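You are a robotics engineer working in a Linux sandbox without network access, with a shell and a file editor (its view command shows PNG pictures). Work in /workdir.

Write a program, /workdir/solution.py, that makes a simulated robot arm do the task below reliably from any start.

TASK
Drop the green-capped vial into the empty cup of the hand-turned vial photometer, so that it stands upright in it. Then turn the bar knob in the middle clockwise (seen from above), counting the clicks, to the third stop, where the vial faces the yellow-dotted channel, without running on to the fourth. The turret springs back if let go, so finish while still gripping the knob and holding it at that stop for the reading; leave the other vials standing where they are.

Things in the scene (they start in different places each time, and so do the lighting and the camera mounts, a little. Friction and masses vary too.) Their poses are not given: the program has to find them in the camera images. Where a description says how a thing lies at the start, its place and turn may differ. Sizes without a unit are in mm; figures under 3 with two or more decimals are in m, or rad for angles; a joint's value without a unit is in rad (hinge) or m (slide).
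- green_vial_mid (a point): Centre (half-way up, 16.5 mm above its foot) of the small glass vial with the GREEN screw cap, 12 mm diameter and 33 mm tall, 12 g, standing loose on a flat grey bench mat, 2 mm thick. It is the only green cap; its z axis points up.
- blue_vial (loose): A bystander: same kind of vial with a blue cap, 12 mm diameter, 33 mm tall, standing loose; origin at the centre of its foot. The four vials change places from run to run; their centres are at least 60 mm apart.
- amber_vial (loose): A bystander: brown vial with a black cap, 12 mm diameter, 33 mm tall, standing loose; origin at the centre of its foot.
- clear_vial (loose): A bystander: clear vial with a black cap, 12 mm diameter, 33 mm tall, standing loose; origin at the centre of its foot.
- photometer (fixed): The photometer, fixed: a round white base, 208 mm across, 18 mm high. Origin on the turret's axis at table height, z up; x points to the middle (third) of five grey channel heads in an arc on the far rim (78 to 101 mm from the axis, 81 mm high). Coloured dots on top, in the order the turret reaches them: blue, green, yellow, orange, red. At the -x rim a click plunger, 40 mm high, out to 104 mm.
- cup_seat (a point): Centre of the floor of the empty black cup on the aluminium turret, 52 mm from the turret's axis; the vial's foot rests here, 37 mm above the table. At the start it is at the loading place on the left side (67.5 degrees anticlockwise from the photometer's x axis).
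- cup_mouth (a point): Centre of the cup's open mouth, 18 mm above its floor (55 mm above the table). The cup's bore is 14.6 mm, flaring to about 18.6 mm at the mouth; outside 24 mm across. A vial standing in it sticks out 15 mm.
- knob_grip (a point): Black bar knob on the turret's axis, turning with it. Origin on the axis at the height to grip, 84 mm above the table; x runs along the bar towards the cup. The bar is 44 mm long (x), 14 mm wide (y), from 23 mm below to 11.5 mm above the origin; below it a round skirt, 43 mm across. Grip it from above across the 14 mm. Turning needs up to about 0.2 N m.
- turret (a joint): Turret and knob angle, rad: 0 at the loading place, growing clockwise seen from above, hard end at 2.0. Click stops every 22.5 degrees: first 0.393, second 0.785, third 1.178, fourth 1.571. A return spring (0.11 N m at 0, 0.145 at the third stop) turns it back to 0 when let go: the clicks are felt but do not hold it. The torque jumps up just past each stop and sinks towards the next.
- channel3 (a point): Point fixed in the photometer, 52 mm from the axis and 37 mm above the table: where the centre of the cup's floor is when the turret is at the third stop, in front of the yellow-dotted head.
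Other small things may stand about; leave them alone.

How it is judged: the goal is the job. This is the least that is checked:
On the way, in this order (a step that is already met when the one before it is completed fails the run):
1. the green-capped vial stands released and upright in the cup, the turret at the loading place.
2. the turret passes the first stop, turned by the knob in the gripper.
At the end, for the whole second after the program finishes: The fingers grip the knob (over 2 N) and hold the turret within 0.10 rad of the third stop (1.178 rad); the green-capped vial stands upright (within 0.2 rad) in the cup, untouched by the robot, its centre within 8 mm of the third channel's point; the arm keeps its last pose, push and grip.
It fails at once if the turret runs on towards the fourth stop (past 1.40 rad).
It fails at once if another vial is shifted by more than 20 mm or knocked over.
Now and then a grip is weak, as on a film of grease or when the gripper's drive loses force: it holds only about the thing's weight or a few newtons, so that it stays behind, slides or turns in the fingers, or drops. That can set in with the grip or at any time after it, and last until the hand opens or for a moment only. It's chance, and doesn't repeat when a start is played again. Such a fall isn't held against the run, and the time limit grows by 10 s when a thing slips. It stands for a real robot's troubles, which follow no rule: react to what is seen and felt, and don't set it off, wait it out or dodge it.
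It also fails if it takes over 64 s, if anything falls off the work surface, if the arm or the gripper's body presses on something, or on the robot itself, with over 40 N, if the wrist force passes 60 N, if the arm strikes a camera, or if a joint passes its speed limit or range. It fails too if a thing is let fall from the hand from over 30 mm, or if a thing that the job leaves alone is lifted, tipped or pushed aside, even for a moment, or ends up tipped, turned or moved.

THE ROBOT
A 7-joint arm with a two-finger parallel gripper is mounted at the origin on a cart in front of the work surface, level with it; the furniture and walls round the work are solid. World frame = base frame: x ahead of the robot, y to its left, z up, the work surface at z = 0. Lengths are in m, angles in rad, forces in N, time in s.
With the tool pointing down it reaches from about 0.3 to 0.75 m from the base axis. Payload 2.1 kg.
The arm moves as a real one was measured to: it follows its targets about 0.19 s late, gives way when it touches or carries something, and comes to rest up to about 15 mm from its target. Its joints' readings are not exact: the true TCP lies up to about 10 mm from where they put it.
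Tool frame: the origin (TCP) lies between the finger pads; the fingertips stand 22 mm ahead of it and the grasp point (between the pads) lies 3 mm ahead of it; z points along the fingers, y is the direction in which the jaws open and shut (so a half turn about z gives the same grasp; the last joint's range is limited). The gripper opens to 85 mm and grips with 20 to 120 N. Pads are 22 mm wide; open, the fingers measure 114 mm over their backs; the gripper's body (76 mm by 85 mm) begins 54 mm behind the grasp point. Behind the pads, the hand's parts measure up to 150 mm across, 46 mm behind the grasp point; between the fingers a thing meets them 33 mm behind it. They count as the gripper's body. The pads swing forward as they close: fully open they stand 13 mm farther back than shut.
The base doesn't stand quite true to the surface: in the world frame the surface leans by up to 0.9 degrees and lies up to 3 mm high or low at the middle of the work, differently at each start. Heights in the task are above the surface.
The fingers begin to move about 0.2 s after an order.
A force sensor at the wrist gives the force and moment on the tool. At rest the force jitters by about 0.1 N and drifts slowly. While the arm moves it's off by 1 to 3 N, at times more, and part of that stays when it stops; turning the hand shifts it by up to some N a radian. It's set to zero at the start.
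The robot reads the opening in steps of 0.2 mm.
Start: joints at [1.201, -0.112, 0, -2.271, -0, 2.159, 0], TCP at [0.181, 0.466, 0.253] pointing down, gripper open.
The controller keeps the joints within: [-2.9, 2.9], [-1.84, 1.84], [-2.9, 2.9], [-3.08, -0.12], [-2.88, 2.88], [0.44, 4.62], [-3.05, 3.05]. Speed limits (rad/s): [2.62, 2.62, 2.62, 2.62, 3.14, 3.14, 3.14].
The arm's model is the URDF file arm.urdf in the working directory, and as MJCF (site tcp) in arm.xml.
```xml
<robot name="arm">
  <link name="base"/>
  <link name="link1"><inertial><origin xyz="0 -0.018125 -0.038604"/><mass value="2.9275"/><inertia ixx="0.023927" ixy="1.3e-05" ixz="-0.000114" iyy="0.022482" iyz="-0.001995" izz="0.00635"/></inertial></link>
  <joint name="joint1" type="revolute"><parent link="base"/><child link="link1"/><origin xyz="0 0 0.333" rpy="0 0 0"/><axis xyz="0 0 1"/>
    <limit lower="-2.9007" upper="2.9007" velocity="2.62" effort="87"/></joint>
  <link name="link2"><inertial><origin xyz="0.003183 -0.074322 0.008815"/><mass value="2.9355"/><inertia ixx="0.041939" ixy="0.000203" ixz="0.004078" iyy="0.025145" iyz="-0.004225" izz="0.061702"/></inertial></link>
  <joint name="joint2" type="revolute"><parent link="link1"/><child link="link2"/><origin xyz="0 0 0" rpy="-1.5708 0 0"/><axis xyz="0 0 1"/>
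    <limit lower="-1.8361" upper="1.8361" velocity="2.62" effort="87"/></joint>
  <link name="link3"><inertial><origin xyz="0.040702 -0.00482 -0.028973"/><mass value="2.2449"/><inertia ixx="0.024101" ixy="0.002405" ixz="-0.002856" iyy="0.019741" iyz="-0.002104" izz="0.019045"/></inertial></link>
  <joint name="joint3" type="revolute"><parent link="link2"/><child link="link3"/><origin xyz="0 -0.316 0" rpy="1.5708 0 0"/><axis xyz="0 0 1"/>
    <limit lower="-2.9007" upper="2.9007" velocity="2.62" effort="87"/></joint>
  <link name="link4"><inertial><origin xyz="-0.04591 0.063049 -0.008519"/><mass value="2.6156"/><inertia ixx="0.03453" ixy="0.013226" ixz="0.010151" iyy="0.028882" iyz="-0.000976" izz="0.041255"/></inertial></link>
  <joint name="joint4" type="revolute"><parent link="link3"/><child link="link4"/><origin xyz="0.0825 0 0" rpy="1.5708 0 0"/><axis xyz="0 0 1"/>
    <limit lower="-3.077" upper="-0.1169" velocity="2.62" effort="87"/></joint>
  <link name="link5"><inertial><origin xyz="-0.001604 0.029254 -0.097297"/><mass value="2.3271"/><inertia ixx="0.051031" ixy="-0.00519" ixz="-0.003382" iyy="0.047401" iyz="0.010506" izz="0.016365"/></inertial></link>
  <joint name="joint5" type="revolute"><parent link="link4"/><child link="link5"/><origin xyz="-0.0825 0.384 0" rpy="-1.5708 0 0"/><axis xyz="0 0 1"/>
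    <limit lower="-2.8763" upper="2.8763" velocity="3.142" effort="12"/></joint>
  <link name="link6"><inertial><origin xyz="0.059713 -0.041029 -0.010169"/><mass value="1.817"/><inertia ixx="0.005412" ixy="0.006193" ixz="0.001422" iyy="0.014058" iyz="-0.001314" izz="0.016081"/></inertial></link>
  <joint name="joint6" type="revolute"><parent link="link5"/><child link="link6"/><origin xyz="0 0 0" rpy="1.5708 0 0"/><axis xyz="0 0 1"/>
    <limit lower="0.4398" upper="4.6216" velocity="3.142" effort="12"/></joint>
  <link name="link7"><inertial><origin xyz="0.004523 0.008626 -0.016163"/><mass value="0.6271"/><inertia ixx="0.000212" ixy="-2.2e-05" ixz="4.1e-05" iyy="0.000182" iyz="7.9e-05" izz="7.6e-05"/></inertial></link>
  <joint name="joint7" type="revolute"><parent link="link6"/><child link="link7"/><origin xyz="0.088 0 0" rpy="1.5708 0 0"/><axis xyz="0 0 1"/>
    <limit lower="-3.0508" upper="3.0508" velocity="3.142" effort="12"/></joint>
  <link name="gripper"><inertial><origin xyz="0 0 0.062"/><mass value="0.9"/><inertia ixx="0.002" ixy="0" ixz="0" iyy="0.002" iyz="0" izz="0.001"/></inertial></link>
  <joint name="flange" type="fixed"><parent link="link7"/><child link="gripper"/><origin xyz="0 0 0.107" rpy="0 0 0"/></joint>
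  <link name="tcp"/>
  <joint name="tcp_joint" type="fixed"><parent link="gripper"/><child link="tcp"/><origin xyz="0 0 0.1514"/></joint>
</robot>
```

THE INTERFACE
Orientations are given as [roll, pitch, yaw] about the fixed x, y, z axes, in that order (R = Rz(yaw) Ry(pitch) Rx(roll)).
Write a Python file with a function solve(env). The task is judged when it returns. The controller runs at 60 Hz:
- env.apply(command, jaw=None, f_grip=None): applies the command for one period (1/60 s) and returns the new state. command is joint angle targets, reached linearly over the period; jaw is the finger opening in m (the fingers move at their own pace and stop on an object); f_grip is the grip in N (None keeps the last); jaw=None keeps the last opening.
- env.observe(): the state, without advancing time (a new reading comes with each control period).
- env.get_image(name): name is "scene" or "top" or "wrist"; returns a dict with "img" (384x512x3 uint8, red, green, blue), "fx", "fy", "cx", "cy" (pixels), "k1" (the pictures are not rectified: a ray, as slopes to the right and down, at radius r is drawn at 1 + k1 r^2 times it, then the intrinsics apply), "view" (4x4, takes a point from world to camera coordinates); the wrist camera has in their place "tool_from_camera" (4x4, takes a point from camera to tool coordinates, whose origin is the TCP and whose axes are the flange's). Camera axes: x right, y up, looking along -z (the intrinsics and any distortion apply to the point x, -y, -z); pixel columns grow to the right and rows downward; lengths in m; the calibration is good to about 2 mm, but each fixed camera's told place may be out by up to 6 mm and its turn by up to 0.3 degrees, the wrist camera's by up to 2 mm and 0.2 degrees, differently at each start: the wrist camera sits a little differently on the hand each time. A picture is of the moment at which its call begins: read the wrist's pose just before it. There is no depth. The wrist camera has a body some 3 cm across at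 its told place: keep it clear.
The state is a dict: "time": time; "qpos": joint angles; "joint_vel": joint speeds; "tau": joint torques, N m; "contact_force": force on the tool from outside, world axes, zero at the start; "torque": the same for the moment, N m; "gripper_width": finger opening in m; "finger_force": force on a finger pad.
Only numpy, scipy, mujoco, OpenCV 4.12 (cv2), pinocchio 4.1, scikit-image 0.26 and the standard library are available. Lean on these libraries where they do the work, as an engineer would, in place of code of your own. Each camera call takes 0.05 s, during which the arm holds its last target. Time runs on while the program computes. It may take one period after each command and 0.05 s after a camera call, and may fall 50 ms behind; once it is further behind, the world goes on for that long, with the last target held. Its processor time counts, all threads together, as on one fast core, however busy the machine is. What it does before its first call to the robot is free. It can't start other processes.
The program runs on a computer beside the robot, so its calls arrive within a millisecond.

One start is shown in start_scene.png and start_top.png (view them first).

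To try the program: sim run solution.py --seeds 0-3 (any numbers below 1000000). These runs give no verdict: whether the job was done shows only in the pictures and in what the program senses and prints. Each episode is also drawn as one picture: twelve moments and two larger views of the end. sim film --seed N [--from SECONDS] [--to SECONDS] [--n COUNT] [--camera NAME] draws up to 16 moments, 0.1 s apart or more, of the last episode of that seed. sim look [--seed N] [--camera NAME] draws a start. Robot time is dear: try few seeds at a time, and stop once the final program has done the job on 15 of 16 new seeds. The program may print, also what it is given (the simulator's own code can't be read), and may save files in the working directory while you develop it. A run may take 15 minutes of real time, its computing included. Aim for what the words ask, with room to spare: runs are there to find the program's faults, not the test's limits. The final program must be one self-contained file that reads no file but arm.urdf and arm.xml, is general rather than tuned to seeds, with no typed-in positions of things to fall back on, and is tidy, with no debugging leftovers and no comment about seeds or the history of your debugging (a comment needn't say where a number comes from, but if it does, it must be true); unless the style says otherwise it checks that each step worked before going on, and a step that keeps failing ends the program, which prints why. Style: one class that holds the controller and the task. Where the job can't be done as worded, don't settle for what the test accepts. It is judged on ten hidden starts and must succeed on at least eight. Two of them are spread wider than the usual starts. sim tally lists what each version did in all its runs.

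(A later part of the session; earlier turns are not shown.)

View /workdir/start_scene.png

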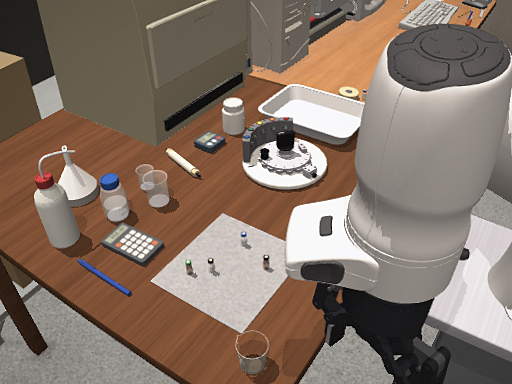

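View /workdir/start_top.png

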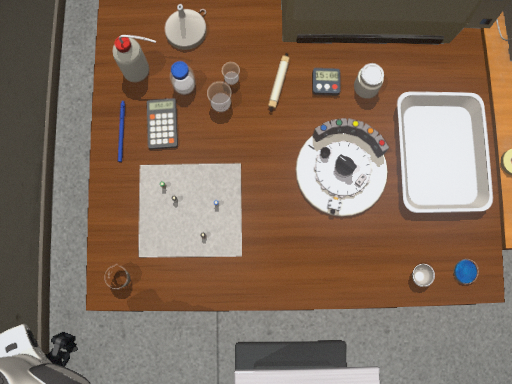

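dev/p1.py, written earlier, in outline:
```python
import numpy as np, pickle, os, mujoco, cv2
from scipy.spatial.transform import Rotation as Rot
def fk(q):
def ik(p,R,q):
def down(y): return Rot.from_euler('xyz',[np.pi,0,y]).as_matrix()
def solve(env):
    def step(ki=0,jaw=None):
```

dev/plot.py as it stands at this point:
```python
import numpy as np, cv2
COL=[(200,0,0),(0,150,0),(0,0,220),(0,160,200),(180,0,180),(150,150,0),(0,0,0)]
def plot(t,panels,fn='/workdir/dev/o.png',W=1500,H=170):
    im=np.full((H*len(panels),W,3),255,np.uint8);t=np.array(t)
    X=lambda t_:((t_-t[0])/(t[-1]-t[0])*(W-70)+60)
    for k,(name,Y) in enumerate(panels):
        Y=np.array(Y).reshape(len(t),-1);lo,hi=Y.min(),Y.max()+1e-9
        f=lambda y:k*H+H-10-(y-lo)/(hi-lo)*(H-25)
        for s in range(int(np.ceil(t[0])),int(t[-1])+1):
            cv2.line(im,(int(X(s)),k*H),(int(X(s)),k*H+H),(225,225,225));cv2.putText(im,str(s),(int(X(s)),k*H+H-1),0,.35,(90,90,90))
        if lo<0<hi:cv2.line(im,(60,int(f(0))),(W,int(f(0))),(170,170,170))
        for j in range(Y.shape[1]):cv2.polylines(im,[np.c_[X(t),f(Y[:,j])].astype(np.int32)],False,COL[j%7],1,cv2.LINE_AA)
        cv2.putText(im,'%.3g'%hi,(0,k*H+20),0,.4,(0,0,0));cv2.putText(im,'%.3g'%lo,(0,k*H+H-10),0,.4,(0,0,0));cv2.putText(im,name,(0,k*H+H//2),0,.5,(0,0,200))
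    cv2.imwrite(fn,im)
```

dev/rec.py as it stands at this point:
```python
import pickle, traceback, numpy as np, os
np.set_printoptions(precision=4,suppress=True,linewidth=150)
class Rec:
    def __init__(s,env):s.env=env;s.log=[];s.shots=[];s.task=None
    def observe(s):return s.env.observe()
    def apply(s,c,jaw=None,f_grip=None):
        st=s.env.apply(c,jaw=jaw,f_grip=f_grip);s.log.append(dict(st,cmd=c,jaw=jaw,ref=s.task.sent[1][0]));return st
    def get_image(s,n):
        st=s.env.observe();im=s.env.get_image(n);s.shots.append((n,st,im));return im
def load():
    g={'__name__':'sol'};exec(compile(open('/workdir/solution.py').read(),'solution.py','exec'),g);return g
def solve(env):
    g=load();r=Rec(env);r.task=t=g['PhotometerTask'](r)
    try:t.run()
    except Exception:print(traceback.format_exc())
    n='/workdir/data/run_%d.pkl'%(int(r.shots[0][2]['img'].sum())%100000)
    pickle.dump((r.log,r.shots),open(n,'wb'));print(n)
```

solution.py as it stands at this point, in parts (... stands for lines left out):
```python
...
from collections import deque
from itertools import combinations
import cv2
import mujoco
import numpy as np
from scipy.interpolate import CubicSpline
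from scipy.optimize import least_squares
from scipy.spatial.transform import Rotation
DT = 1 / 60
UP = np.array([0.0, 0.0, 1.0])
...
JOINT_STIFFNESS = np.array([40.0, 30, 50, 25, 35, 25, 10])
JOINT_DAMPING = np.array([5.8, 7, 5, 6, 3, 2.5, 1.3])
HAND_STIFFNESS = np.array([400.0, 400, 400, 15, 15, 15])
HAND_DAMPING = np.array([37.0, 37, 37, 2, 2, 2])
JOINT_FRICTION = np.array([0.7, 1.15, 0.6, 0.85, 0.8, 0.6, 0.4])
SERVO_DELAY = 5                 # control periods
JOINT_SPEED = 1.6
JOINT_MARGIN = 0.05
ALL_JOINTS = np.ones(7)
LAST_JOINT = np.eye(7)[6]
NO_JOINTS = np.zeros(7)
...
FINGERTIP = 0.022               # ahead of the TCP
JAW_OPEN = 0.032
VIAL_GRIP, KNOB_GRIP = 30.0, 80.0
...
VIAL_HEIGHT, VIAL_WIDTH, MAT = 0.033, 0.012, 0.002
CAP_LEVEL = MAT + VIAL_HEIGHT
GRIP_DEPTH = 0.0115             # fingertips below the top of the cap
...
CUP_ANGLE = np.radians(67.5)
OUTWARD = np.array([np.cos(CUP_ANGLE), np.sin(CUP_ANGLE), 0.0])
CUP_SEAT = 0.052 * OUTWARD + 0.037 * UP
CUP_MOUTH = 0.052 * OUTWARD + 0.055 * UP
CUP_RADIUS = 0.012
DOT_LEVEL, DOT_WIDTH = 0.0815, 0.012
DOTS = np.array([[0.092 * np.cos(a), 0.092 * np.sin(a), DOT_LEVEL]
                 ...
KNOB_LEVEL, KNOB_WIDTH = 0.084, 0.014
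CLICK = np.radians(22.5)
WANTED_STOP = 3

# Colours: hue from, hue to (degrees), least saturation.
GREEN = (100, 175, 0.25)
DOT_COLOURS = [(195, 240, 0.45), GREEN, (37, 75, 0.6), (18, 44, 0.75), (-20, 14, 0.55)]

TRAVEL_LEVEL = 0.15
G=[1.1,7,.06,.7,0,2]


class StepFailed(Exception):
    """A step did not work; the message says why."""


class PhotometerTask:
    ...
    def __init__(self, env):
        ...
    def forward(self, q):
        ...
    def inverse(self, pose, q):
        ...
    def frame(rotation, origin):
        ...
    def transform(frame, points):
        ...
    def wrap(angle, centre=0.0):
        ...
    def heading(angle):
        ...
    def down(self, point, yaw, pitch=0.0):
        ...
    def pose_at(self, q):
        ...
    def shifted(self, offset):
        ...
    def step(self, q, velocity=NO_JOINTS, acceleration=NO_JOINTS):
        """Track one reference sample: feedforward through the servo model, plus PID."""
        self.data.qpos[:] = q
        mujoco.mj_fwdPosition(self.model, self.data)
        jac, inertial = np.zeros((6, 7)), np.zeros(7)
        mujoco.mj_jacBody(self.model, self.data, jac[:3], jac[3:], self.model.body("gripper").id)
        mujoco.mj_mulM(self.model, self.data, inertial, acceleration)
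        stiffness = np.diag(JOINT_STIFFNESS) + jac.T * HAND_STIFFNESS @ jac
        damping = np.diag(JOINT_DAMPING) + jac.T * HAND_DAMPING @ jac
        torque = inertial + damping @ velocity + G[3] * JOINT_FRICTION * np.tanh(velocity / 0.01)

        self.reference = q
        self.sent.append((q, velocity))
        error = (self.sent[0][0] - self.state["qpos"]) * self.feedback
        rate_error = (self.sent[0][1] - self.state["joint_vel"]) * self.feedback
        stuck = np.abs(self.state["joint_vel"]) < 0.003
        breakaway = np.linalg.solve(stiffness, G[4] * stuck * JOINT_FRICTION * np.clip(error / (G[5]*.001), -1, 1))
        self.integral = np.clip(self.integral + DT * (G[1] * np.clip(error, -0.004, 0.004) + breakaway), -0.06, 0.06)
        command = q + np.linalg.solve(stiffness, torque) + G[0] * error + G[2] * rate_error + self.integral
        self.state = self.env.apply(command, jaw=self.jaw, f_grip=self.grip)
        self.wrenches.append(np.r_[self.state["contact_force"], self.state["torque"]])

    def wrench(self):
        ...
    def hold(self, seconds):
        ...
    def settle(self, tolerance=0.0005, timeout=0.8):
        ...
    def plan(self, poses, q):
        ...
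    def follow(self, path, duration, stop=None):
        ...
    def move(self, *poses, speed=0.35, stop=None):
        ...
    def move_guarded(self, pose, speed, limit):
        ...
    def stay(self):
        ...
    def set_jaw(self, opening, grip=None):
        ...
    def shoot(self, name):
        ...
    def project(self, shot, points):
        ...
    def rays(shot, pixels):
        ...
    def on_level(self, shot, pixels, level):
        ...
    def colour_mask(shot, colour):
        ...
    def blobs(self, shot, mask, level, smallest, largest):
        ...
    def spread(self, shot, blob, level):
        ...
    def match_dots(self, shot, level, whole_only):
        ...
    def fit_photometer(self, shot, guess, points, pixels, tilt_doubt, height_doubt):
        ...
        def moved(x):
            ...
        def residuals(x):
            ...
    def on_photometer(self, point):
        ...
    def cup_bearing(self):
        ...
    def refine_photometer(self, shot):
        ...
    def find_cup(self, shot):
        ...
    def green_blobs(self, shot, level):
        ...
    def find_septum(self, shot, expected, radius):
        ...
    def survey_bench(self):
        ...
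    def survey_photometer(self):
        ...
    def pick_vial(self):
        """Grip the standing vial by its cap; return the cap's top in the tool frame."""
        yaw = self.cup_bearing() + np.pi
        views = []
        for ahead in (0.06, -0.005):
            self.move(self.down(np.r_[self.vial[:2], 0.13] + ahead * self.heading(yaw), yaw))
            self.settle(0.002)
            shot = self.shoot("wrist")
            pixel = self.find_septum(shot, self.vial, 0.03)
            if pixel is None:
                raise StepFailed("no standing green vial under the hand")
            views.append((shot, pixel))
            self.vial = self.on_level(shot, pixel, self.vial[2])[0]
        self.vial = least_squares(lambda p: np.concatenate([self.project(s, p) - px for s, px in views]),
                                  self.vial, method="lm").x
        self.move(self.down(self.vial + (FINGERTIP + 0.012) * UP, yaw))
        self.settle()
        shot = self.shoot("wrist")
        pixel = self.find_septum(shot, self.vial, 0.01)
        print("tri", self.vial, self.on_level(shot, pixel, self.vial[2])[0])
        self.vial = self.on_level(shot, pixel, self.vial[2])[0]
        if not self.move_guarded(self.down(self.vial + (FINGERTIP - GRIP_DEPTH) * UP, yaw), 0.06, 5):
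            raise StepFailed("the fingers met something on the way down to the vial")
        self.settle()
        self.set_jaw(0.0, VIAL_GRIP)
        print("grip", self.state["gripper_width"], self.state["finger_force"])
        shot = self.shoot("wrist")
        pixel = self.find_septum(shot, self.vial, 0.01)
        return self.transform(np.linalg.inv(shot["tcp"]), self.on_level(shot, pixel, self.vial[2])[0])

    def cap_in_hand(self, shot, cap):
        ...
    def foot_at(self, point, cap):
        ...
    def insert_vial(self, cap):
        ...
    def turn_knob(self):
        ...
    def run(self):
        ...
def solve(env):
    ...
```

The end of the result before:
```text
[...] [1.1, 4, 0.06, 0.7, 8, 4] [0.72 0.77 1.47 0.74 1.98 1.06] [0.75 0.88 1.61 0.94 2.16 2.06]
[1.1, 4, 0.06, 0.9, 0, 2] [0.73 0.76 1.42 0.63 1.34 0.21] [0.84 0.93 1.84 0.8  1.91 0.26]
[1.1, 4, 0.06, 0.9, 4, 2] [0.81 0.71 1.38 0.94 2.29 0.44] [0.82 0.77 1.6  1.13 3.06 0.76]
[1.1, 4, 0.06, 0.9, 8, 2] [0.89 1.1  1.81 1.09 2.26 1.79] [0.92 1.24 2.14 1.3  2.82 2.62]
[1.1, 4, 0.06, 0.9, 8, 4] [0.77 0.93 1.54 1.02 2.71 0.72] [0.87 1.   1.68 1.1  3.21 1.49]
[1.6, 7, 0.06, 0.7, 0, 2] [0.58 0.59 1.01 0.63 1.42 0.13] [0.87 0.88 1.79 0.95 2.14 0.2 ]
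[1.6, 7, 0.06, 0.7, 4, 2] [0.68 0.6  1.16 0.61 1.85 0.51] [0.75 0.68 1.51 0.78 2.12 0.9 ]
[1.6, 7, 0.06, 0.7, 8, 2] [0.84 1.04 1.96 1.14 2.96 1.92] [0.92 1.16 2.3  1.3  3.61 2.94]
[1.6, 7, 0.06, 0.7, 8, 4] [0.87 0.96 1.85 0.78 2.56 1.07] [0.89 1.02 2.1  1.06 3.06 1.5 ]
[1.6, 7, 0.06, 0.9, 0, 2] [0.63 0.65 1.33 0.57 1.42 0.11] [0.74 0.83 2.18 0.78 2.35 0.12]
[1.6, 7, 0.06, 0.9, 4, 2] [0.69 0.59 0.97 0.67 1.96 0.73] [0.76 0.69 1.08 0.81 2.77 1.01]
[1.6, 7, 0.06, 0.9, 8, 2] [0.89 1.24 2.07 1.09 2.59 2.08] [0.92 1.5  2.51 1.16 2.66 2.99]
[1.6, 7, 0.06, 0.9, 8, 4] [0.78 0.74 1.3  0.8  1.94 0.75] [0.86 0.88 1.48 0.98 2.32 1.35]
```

```bash
cd /workdir; sed -i 's/^L=.*/L=[[kp,ki,kd,ff,0,2] for kp in(1.6,2.1,2.6) for ki in(4,7) for kd in(.06,.1) for ff in(.7,.9)]/' dev/tune2.py; OMP_NUM_THREADS=1 python3 dev/tune2.py
```

```text
[1.6, 4, 0.06, 0.7, 0, 2] [0.59 0.68 1.27 0.52 1.43 0.25] [0.68 1.   2.26 0.66 2.22 0.54]
[1.6, 4, 0.06, 0.9, 0, 2] [0.74 0.72 1.21 0.59 1.16 0.27] [0.84 0.93 1.35 0.88 1.82 0.37]
[1.6, 4, 0.1, 0.7, 0, 2] [0.62 0.67 1.26 0.52 1.17 0.26] [0.71 0.89 2.1  0.58 1.31 0.37]
[1.6, 4, 0.1, 0.9, 0, 2] [0.68 0.63 1.05 0.52 1.1  0.2 ] [0.78 0.71 1.21 0.59 1.39 0.28]
[1.6, 7, 0.06, 0.7, 0, 2] [0.58 0.59 1.01 0.63 1.42 0.13] [0.87 0.88 1.79 0.95 2.14 0.2 ]
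[1.6, 7, 0.06, 0.9, 0, 2] [0.63 0.65 1.33 0.57 1.42 0.11] [0.74 0.83 2.18 0.78 2.35 0.12]
[1.6, 7, 0.1, 0.7, 0, 2] [0.58 0.62 1.21 0.63 1.43 0.13] [0.77 0.82 1.88 0.83 1.82 0.18]
[1.6, 7, 0.1, 0.9, 0, 2] [0.61 0.57 1.11 0.61 1.29 0.13] [0.72 0.72 1.36 0.69 1.45 0.16]
[2.1, 4, 0.06, 0.7, 0, 2] [0.81 0.69 1.03 0.53 1.59 0.2 ] [0.91 0.9  1.52 0.56 1.93 0.31]
[2.1, 4, 0.06, 0.9, 0, 2] [0.71 0.65 0.91 0.54 1.42 0.16] [0.8  0.84 1.1  0.65 1.63 0.29]
[2.1, 4, 0.1, 0.7, 0, 2] [0.7  0.61 1.   0.45 1.34 0.12] [0.76 0.73 1.41 0.48 1.82 0.19]
[2.1, 4, 0.1, 0.9, 0, 2] [0.64 0.59 1.07 0.51 1.26 0.23] [0.78 0.71 1.25 0.56 1.56 0.33]
[2.1, 7, 0.06, 0.7, 0, 2] [ 0.73  1.72  6.85  1.99  5.18 12.84] [ 0.8   3.94 18.29  4.64 12.61 38.09]
[2.1, 7, 0.06, 0.9, 0, 2] [0.74 0.67 1.89 0.67 2.02 0.12] [0.78 0.71 3.07 0.75 3.08 0.23]
[2.1, 7, 0.1, 0.7, 0, 2] [0.6  0.48 0.66 0.5  1.4  0.15] [0.61 0.53 0.8  0.55 1.8  0.21]
[2.1, 7, 0.1, 0.9, 0, 2] [0.58 0.52 0.95 0.55 1.55 0.14] [0.62 0.55 1.31 0.58 1.61 0.22]
[2.6, 4, 0.06, 0.7, 0, 2] [  0.87 242.14 351.26 242.03 525.35 337.83] [   0.92  724.52 1050.03  722.22 1565.55 1005.89]
[2.6, 4, 0.06, 0.9, 0, 2] [  0.77 304.25 476.57 267.42 517.55 390.2 ] [   0.92  911.48 1427.61  801.06 1548.81 1170.18]
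[2.6, 4, 0.1, 0.7, 0, 2] [  0.83 230.06 475.1  311.2  525.98 149.85] [   0.92  688.88 1423.32  932.45 1574.38  449.09]
[2.6, 4, 0.1, 0.9, 0, 2] [  0.89 274.51 514.5  226.18 497.61 302.4 ] [   0.92  822.08 1541.2   677.33 1489.46  906.48]
[2.6, 7, 0.06, 0.7, 0, 2] [   0.89  444.86  966.24  498.21 1019.22  773.37] [   0.92  904.48 1568.79  838.11 1594.83 1325.34]
[2.6, 7, 0.06, 0.9, 0, 2] [   0.89  485.02  948.42  501.58 1028.83  708.65] [   0.92  817.53 1429.8   769.69 1605.44 1170.64]
[2.6, 7, 0.1, 0.7, 0, 2] [  0.71 261.07 482.9  255.58 508.   231.56] [   0.92  782.11 1446.67  765.7  1521.05  694.43]
[2.6, 7, 0.1, 0.9, 0, 2] [  0.82 223.02 358.63 251.16 468.22 147.88] [   0.92  667.84 1073.66  752.24 1401.42  443.28]
```

```bash
cd /workdir; python3 - <<'E'
s=open('solution.py').read()
a=s.index("        stuck = np.abs");b=s.index("        command = q +")
s=s[:a]+"        self.integral = np.clip(self.integral + 6 * DT * np.clip(error, -0.004, 0.004), -0.06, 0.06)\n"+s[b:]
s=s.replace("G[0]","1.4").replace("G[2]","0.08").replace("G[3]","0.8").replace("\nG=[1.1,7,.06,.7,0,2]","")
s=s.replace("""        yaw = self.cup_bearing() + np.pi
        views""","""        yaw = max(self.cup_bearing() - np.pi, np.arctan2(self.vial[1], self.vial[0]) - 2.6)
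        views""")
open('solution.py','w').write(s)
E
sim run dev/rec.py --seeds 1-6
```

```text
seed 1: ran (28.87 s, 0.22 s of it while the program computed)
  peaks (forces smoothed over 0.04 s; joint_speed as a share of its limit): {'wrist_N': 9.13, 'joint_speed': 0.51}
  printed:
    tri [0.5592 0.1945 0.0368] [0.558  0.1952 0.0368]
    grip 0.009202 30.28808556497097
    lifted [-0.      0.0022  0.0108] [-0.0001  0.0022  0.0108]
    True [-0.7399  1.9671  0.138 ]
    cap [-0.0001  0.0022  0.0108]
    True [-0.1508  0.0593 -0.1194]
    cap [-0.0001  0.0022  0.0108]
    insert True [ 0.7664 -0.0318  1.8283]
    seated [ 0.9399 -0.6192  0.    ]
    True [ 5.2734 -2.4571 -0.4719] 0.001629665192839358
    knob 0.01284 82.0192551612854 [-1.9804  0.1905  2.4214  0.0274  0.5296 -0.013 ]
    /workdir/data/run_9867.pkl
seed 2: ran (25.78 s, 0.05 s of it while the program computed)
  peaks (forces smoothed over 0.04 s; joint_speed as a share of its limit): {'wrist_N': 6.38, 'joint_speed': 0.51}
  printed:
    tri [0.5489 0.2476 0.0378] [0.5476 0.2485 0.0378]
    grip 0.009202 30.39933353662491
    lifted [-0.0001  0.0006  0.0105] [-0.0002  0.0005  0.0105]
    True [-1.4201  1.5234  0.1488]
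    cap [-0.0002  0.0006  0.0105]
    True [-0.0985  0.2039  0.1675]
    cap [-0.0002  0.0005  0.0105]
    insert True [ 0.3151 -0.2972  1.2082]
    seated [ 0.5504 -1.0138 -0.    ]
    True [3.0648 0.7146 0.1976] -0.001072868810506833
    knob 0.01284 81.57914400100708 [-0.447  -0.29    0.5422 -0.316  -0.2291  0.1052]
    /workdir/data/run_52356.pkl
seed 3: ran (27.85 s)
  peaks (forces smoothed over 0.04 s; joint_speed as a share of its limit): {'wrist_N': 9.7, 'joint_speed': 0.51}
  printed:
    tri [0.534  0.3478 0.0363] [0.5325 0.3484 0.0363]
    grip 0.009202 30.186149328947067
    lifted [-0.0002  0.001   0.0107] [-0.0002  0.001   0.0107]
    True [-1.2122  1.5361  0.4005]
    cap [-0.0002  0.0009  0.0107]
    True [-0.1009  0.2006  0.1736]
    cap [-0.0002  0.0009  0.0107]
    insert True [-0.1842  0.0167  1.1924]
    seated [ 0.9807 -0.6655  0.    ]
    True [ 2.3028 -1.781  -0.3502] -0.0007877156262041662
    knob 0.01284 80.38612581789494 [-4.0649  0.5035  1.5839 -0.0599 -0.0418  0.0107]
    /workdir/data/run_27825.pkl
seed 4: ran (25.93 s)
  peaks (forces smoothed over 0.04 s; joint_speed as a share of its limit): {'wrist_N': 5.74, 'joint_speed': 0.51}
  printed:
    tri [0.5874 0.3075 0.0381] [0.5861 0.3083 0.0381]
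    grip 0.009416 30.911905020475388
    lifted [-0.      0.0007  0.0107] [-0.      0.0008  0.0107]
    True [-1.0325  1.5173  0.1118]
    cap [-0.      0.0008  0.0107]
    True [-0.008   0.0268 -0.0899]
    cap [-0.      0.0008  0.0107]
    insert True [ 0.1083 -0.1705  1.1606]
    seated [ 0.2917 -1.2125  0.    ]
    True [ 1.418  -2.4897  0.2417] -0.0012130291175763697
    knob 0.01284 81.58030271530151 [-0.4625  0.3932  0.3128 -0.2115 -0.2676 -0.0296]
    /workdir/data/run_27649.pkl
seed 5: ran (28.92 s, 0.21 s of it while the program computed)
  peaks (forces smoothed over 0.04 s; joint_speed as a share of its limit): {'wrist_N': 7.66, 'joint_speed': 0.51}
  printed:
    tri [0.548  0.234  0.0372] [0.5468 0.2348 0.0372]
    grip 0.009202 30.4077610373497
    lifted [-0.0001  0.0003  0.0108] [-0.0002  0.0003  0.0108]
    True [-1.4919  1.5204  0.4067]
    cap [-0.0002  0.0004  0.0108]
    True [-0.1592  0.1903  0.0566]
    cap [-0.0002  0.0003  0.0108]
    insert True [-0.7037 -0.3109  1.4234]
    seated [-0.4766 -1.1582  0.    ]
    True [ 0.4473 -3.796  -0.4242] -0.003048610430598009
    knob 0.01284 82.34232902526855 [-3.4133  0.0721  3.9097 -0.0592  0.8144  0.0501]
    /workdir/data/run_63393.pkl
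seed 6: ran (26.18 s)
  peaks (forces smoothed over 0.04 s; joint_speed as a share of its limit): {'wrist_N': 7.16, 'joint_speed': 0.51}
  printed:
    tri [0.5625 0.1961 0.0411] [0.5614 0.1968 0.0411]
    grip 0.009202 30.037487894296646
    lifted [-0.0001  0.0002  0.0105] [-0.0001  0.0002  0.0105]
    True [-1.2358  1.1819 -0.1301]
    cap [-0.0002  0.0002  0.0105]
    True [-0.0674  0.1334 -0.0159]
    cap [-0.0001  0.0002  0.0105]
    insert True [-0.5155 -0.4257  1.1783]
    seated [-0.535  -1.0628  0.    ]
    True [ 1.227  -0.9799  0.4126] -0.0019273295401869284
    knob 0.012626 80.76846599578857 [ 0.5471  0.5097  0.4668  0.0489 -0.1698 -0.0299]
    /workdir/data/run_77983.pkl
seed 1 drawn, picture: /workdir/pics/film_14_1.png
seed 2 drawn, picture: /workdir/pics/film_14_2.png
seed 3 drawn, picture: /workdir/pics/film_14_3.png
seed 4 drawn, picture: /workdir/pics/film_14_4.png
seed 5 drawn, picture: /workdir/pics/film_14_5.png
seed 6 drawn, picture: /workdir/pics/film_14_6.png
6 run
```

```bash
cd /workdir; cat > dev/multi.py <<'E'
import sys;sys.path.insert(0,'/workdir/dev')
from p1 import *
from plot import plot
P=[];ims=[]
for n in sys.argv[1:]:
    log,sh=pickle.load(open('/workdir/data/run_%s.pkl'%n,'rb'));log=log[-400:]
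    g=lambda k:np.array([l[k] for l in log])
    P.append((n,np.c_[g('torque')[:,2],g('gripper_width').clip(0,.02)*10,g('finger_force')/400]))
    w=[s[2]['img'] for s in sh if s[0]=='wrist']
    ims.append(np.hstack([cv2.resize(w[i][a:a+200,190:390],None,fx=1.5,fy=1.5,interpolation=cv2.INTER_CUBIC) for i,a in((0,30),(3,150),(-4,150),(-3,150),(-2,150),(-1,184))]))
plot(np.arange(400)/60,P);cv2.imwrite('dev/i.png',np.vstack(ims)[...,::-1])
E
python3 dev/multi.py 9867 52356 27825 27649 63393 77983
```

View /workdir/dev/o.png

View /workdir/dev/i.png

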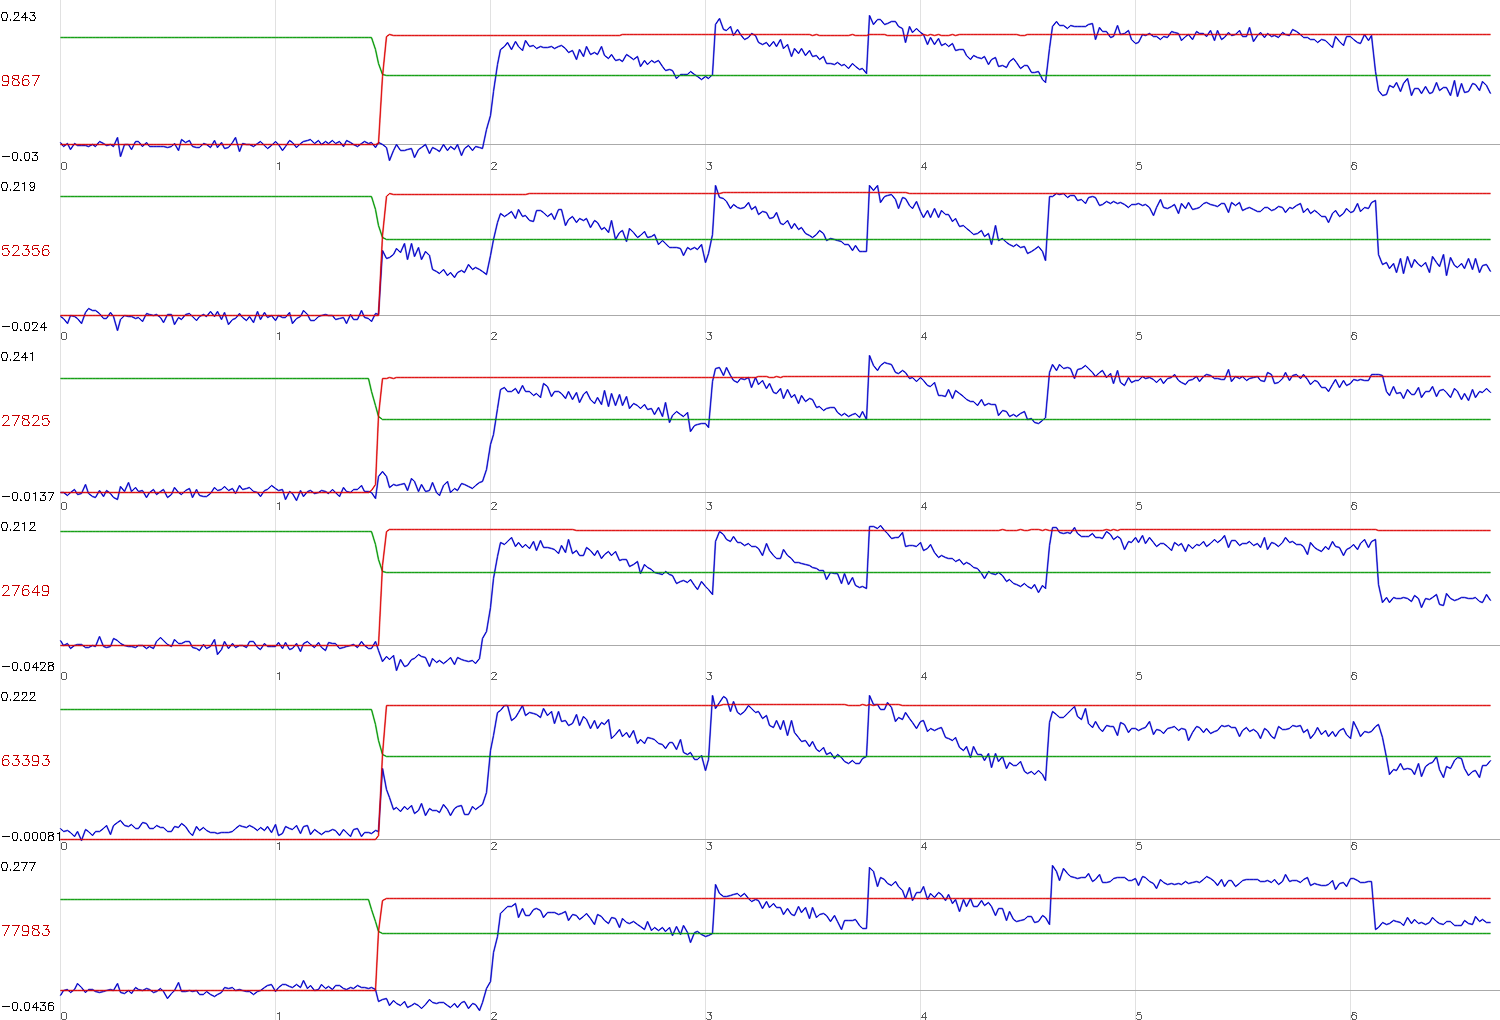

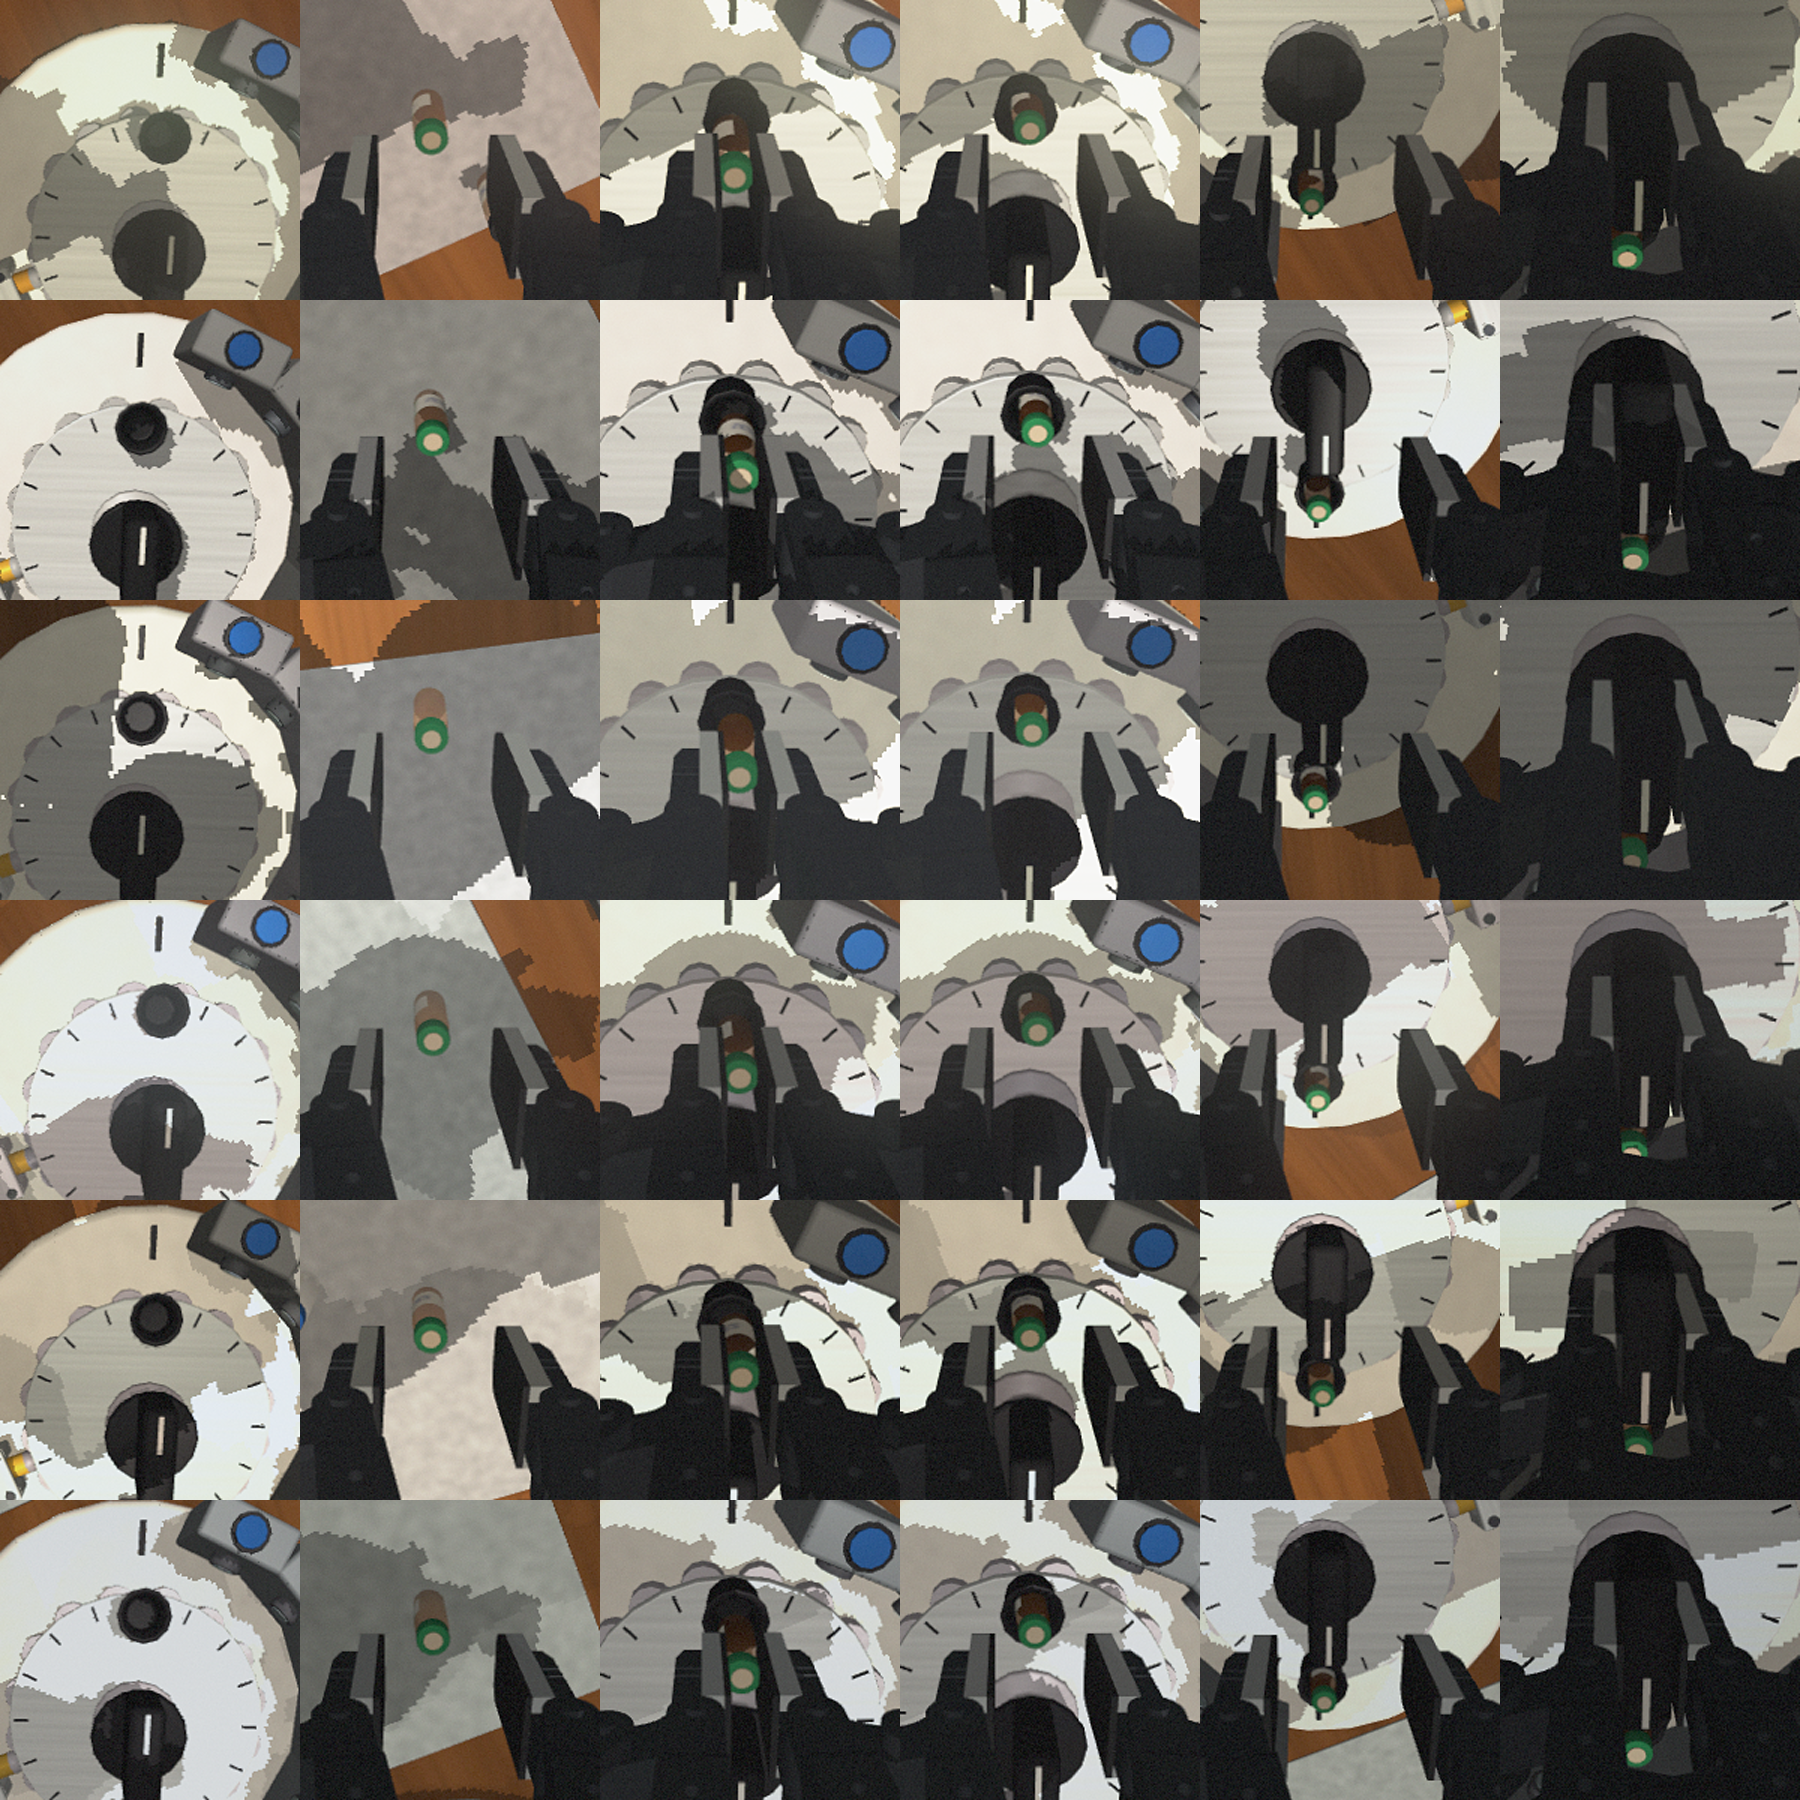

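```bash
cd /workdir; cat > dev/replay.py <<'E'
import sys;sys.path[:0]=['/workdir/dev','/workdir']
import numpy as np,pickle,glob,cv2,solution as so
np.set_printoptions(precision=2,suppress=True,linewidth=170)
class Fake:
    def __init__(s,sh):s.sh=sh;s.i=0
    def observe(s):return s.sh[s.i][1]
    def get_image(s,n):return s.sh[s.i][2]
def load(f):
    log,sh=pickle.load(open(f,'rb'));e=Fake(sh);t=so.PhotometerTask(e)
    def shot(i):e.i=i;return t.shoot(sh[i][0])
    return t,shot,sh,log
E
cat > dev/a5.py <<'E'
from replay import *
from scipy.spatial.transform import Rotation as R
for f in glob.glob('data/run_*'):
    t,shot,sh,log=load(f);t.survey_bench();s=shot(1);t.refine_photometer(s)
    dots,_=t.match_dots(s,t.on_photometer(so.DOTS[2])[2],True);P=so.DOTS[list(dots)];px=np.array(list(dots.values()))
    t.photometer=t.fit_photometer(s,t.photometer,P,px,.002,.02);m0=t.on_photometer(so.CUP_MOUTH)
    B=t.fit_photometer(s,t.photometer,P,px,.02,.02)
    cup=t.find_cup(s)
    if cup is None:print(f,'nocup');continue
    P=np.r_[P,[so.CUP_MOUTH]];px=np.r_[px,[cup]]
    A=t.fit_photometer(s,t.photometer,P,px,.02,.02)
    print(f,len(dots),'tilt',np.degrees(A[:2,2]),'dotsonly',np.degrees(B[:2,2]),'z',A[2,3]*1e3,(t.transform(A,so.CUP_MOUTH)-m0)*1e3,(t.transform(A,so.CUP_MOUTH)-t.transform(B,so.CUP_MOUTH))*1e3,'res',np.abs(t.project(s,t.transform(A,P))-px).max())
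    t.photometer=A
    for i in(7,9):
        s=shot(i);dots,_=t.match_dots(s,t.on_photometer(so.DOTS[2])[2],True);t.refine_photometer(s)
        print('    ',list(dots),t.photometer[:3,3]*1e3,np.abs(t.project(s,t.on_photometer(so.DOTS[list(dots)]))-np.array(list(dots.values()))).max())
E
python3 dev/a5.py
cat > dev/drop.py <<'E'
exec(open('/workdir/dev/rec.py').read().split('def solve')[0])
def solve(env):
    g=load();r=Rec(env);r.task=t=g['PhotometerTask'](r);UP=g['UP']
    t.survey_bench();t.survey_photometer();cap=t.pick_vial()
    t.move(t.shifted(0.004*UP));t.hold(.2)
    t.move(t.shifted(0.03*UP));t.hold(.2)
    gate = 0.14 * t.heading(g['CUP_ANGLE'] + 0.3) + 0.072 * UP
    t0=t.state['time']
    def st():
        if t.state['time']>t0+.45:t.jaw=.02
    t.move(t.foot_at(gate, cap),speed=.3,stop=st)
    t.hold(.5)
    t.move(t.down([.2,.45,.25],-1));sh=t.shoot('top');t.jaw=.032
    b=t.green_blobs(sh,.008);print([(k['point'],k['width']) for k in b]);p=max(b,key=lambda k:k['width'])['point']
    for a,z in((.06,.13),(-.005,.13),(.06,.08)):
        t.move(t.down(np.r_[p[:2],z]+a*t.heading(-1),-1));t.settle(.002);t.shoot('wrist')
    n='/workdir/data/drop_%d.pkl'%(int(r.shots[0][2]['img'].sum())%100000)
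    pickle.dump((r.log,r.shots),open(n,'wb'));print(n)
E
sim run dev/drop.py --seeds 7-8
```

```text
data/run_52356.pkl 5 tilt [-0.48  0.13] dotsonly [-0.45 -0.45] z -1.6835172732657324 [ 0.21 -0.19 -0.69] [ 0.33 -0.43 -1.39] res 0.22469939746932255
     [0, 1, 2] [510.98 -49.69  -1.54] 0.03138548266622365
     [0, 1, 2] [511.   -49.5   -1.19] 0.0557630463077885
data/run_63393.pkl 5 tilt [-0.44  0.16] dotsonly [-0.36 -0.21] z -1.9185822988926882 [ 0.34 -0.15 -0.92] [ 0.3  -0.22 -0.91] res 0.1973392926417148
     [0, 1, 2] [626.38 -24.6   -1.51] 0.06952117630379462
     [0, 1, 2] [626.36 -24.61  -1.42] 0.11586047519386966
data/run_27649.pkl 5 tilt [-0.11  0.74] dotsonly [-0.04  0.44] z 2.9601943695430006 [ 0.51 -0.37 -1.57] [ 0.23 -0.19 -0.72] res 0.14115981718350668
     [0, 1, 2] [523.17 -29.4    3.08] 0.06774005410099448
     [0, 1, 2] [523.2  -29.39   3.14] 0.04744444108234802
data/run_77983.pkl 5 tilt [0.03 0.27] dotsonly [-0.02  0.18] z 5.173969464112336 [ 0.13 -0.12 -0.46] [ 0.04 -0.07 -0.17] res 0.10098959724810186
     [0, 1, 2] [495.01  18.03   5.05] 0.06397565748551415
     [0, 1, 2] [495.01  18.06   5.15] 0.045676317486709195
data/run_9867.pkl 5 tilt [0.09 0.44] dotsonly [0.18 0.53] z 1.4639824393030183 [ 0.25 -0.15 -0.74] [-0.03  0.1   0.17] res 0.16464169019536712
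     [0, 1, 2] [625.11 -75.24   1.61] 0.09170456638076985
     [0, 1, 2] [625.07 -75.25   1.48] 0.07055737466976097
data/run_27825.pkl 5 tilt [-1.39  0.45] dotsonly [-0.17  0.01] z -0.28657008250129906 [ 1.05  0.03 -2.62] [ 0.95  0.03 -2.37] res 0.17199771130282215
     [0, 1, 2] [596.66 -75.97   0.12] 0.07474622929333918
     [0, 1, 2] [596.53 -75.9    0.42] 0.09561936482521105
data/run_38858.pkl 5 tilt [-0.2  -0.12] dotsonly [-0.42 -0.35] z 3.0804410200075667 [-0.04 -0.06  0.03] [ 0.05 -0.24 -0.53] res 0.2643990770573197
     [0, 1, 2] [476.74  -1.23   3.33] 0.04839053113275327
     [0, 1, 2] [476.7   -1.11   3.45] 0.05801190824712421
seed 7: ran (19.58 s)
  peaks (forces smoothed over 0.04 s; joint_speed as a share of its limit): {'wrist_N': 1.74, 'joint_speed': 0.43}
  printed:
    tri [0.4388 0.3158 0.0406] [0.4377 0.3164 0.0406]
    grip 0.009202 30.202118307352066
    [(array([0.4934, 0.1487, 0.008 ]), np.float64(0.008598873997774599))]
    /workdir/data/drop_15478.pkl
seed 8: ran (18.28 s)
  peaks (forces smoothed over 0.04 s; joint_speed as a share of its limit): {'wrist_N': 1.48, 'joint_speed': 0.44}
  printed:
    tri [0.4302 0.3178 0.0372] [0.4287 0.3183 0.0372]
    grip 0.009202 30.303093194961548
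    [(array([0.4932, 0.1507, 0.008 ]), np.float64(0.008377305947583409))]
    /workdir/data/drop_49002.pkl
seed 7 drawn, picture: /workdir/pics/film_16_7.png
seed 8 drawn, picture: /workdir/pics/film_16_8.png
2 run
```

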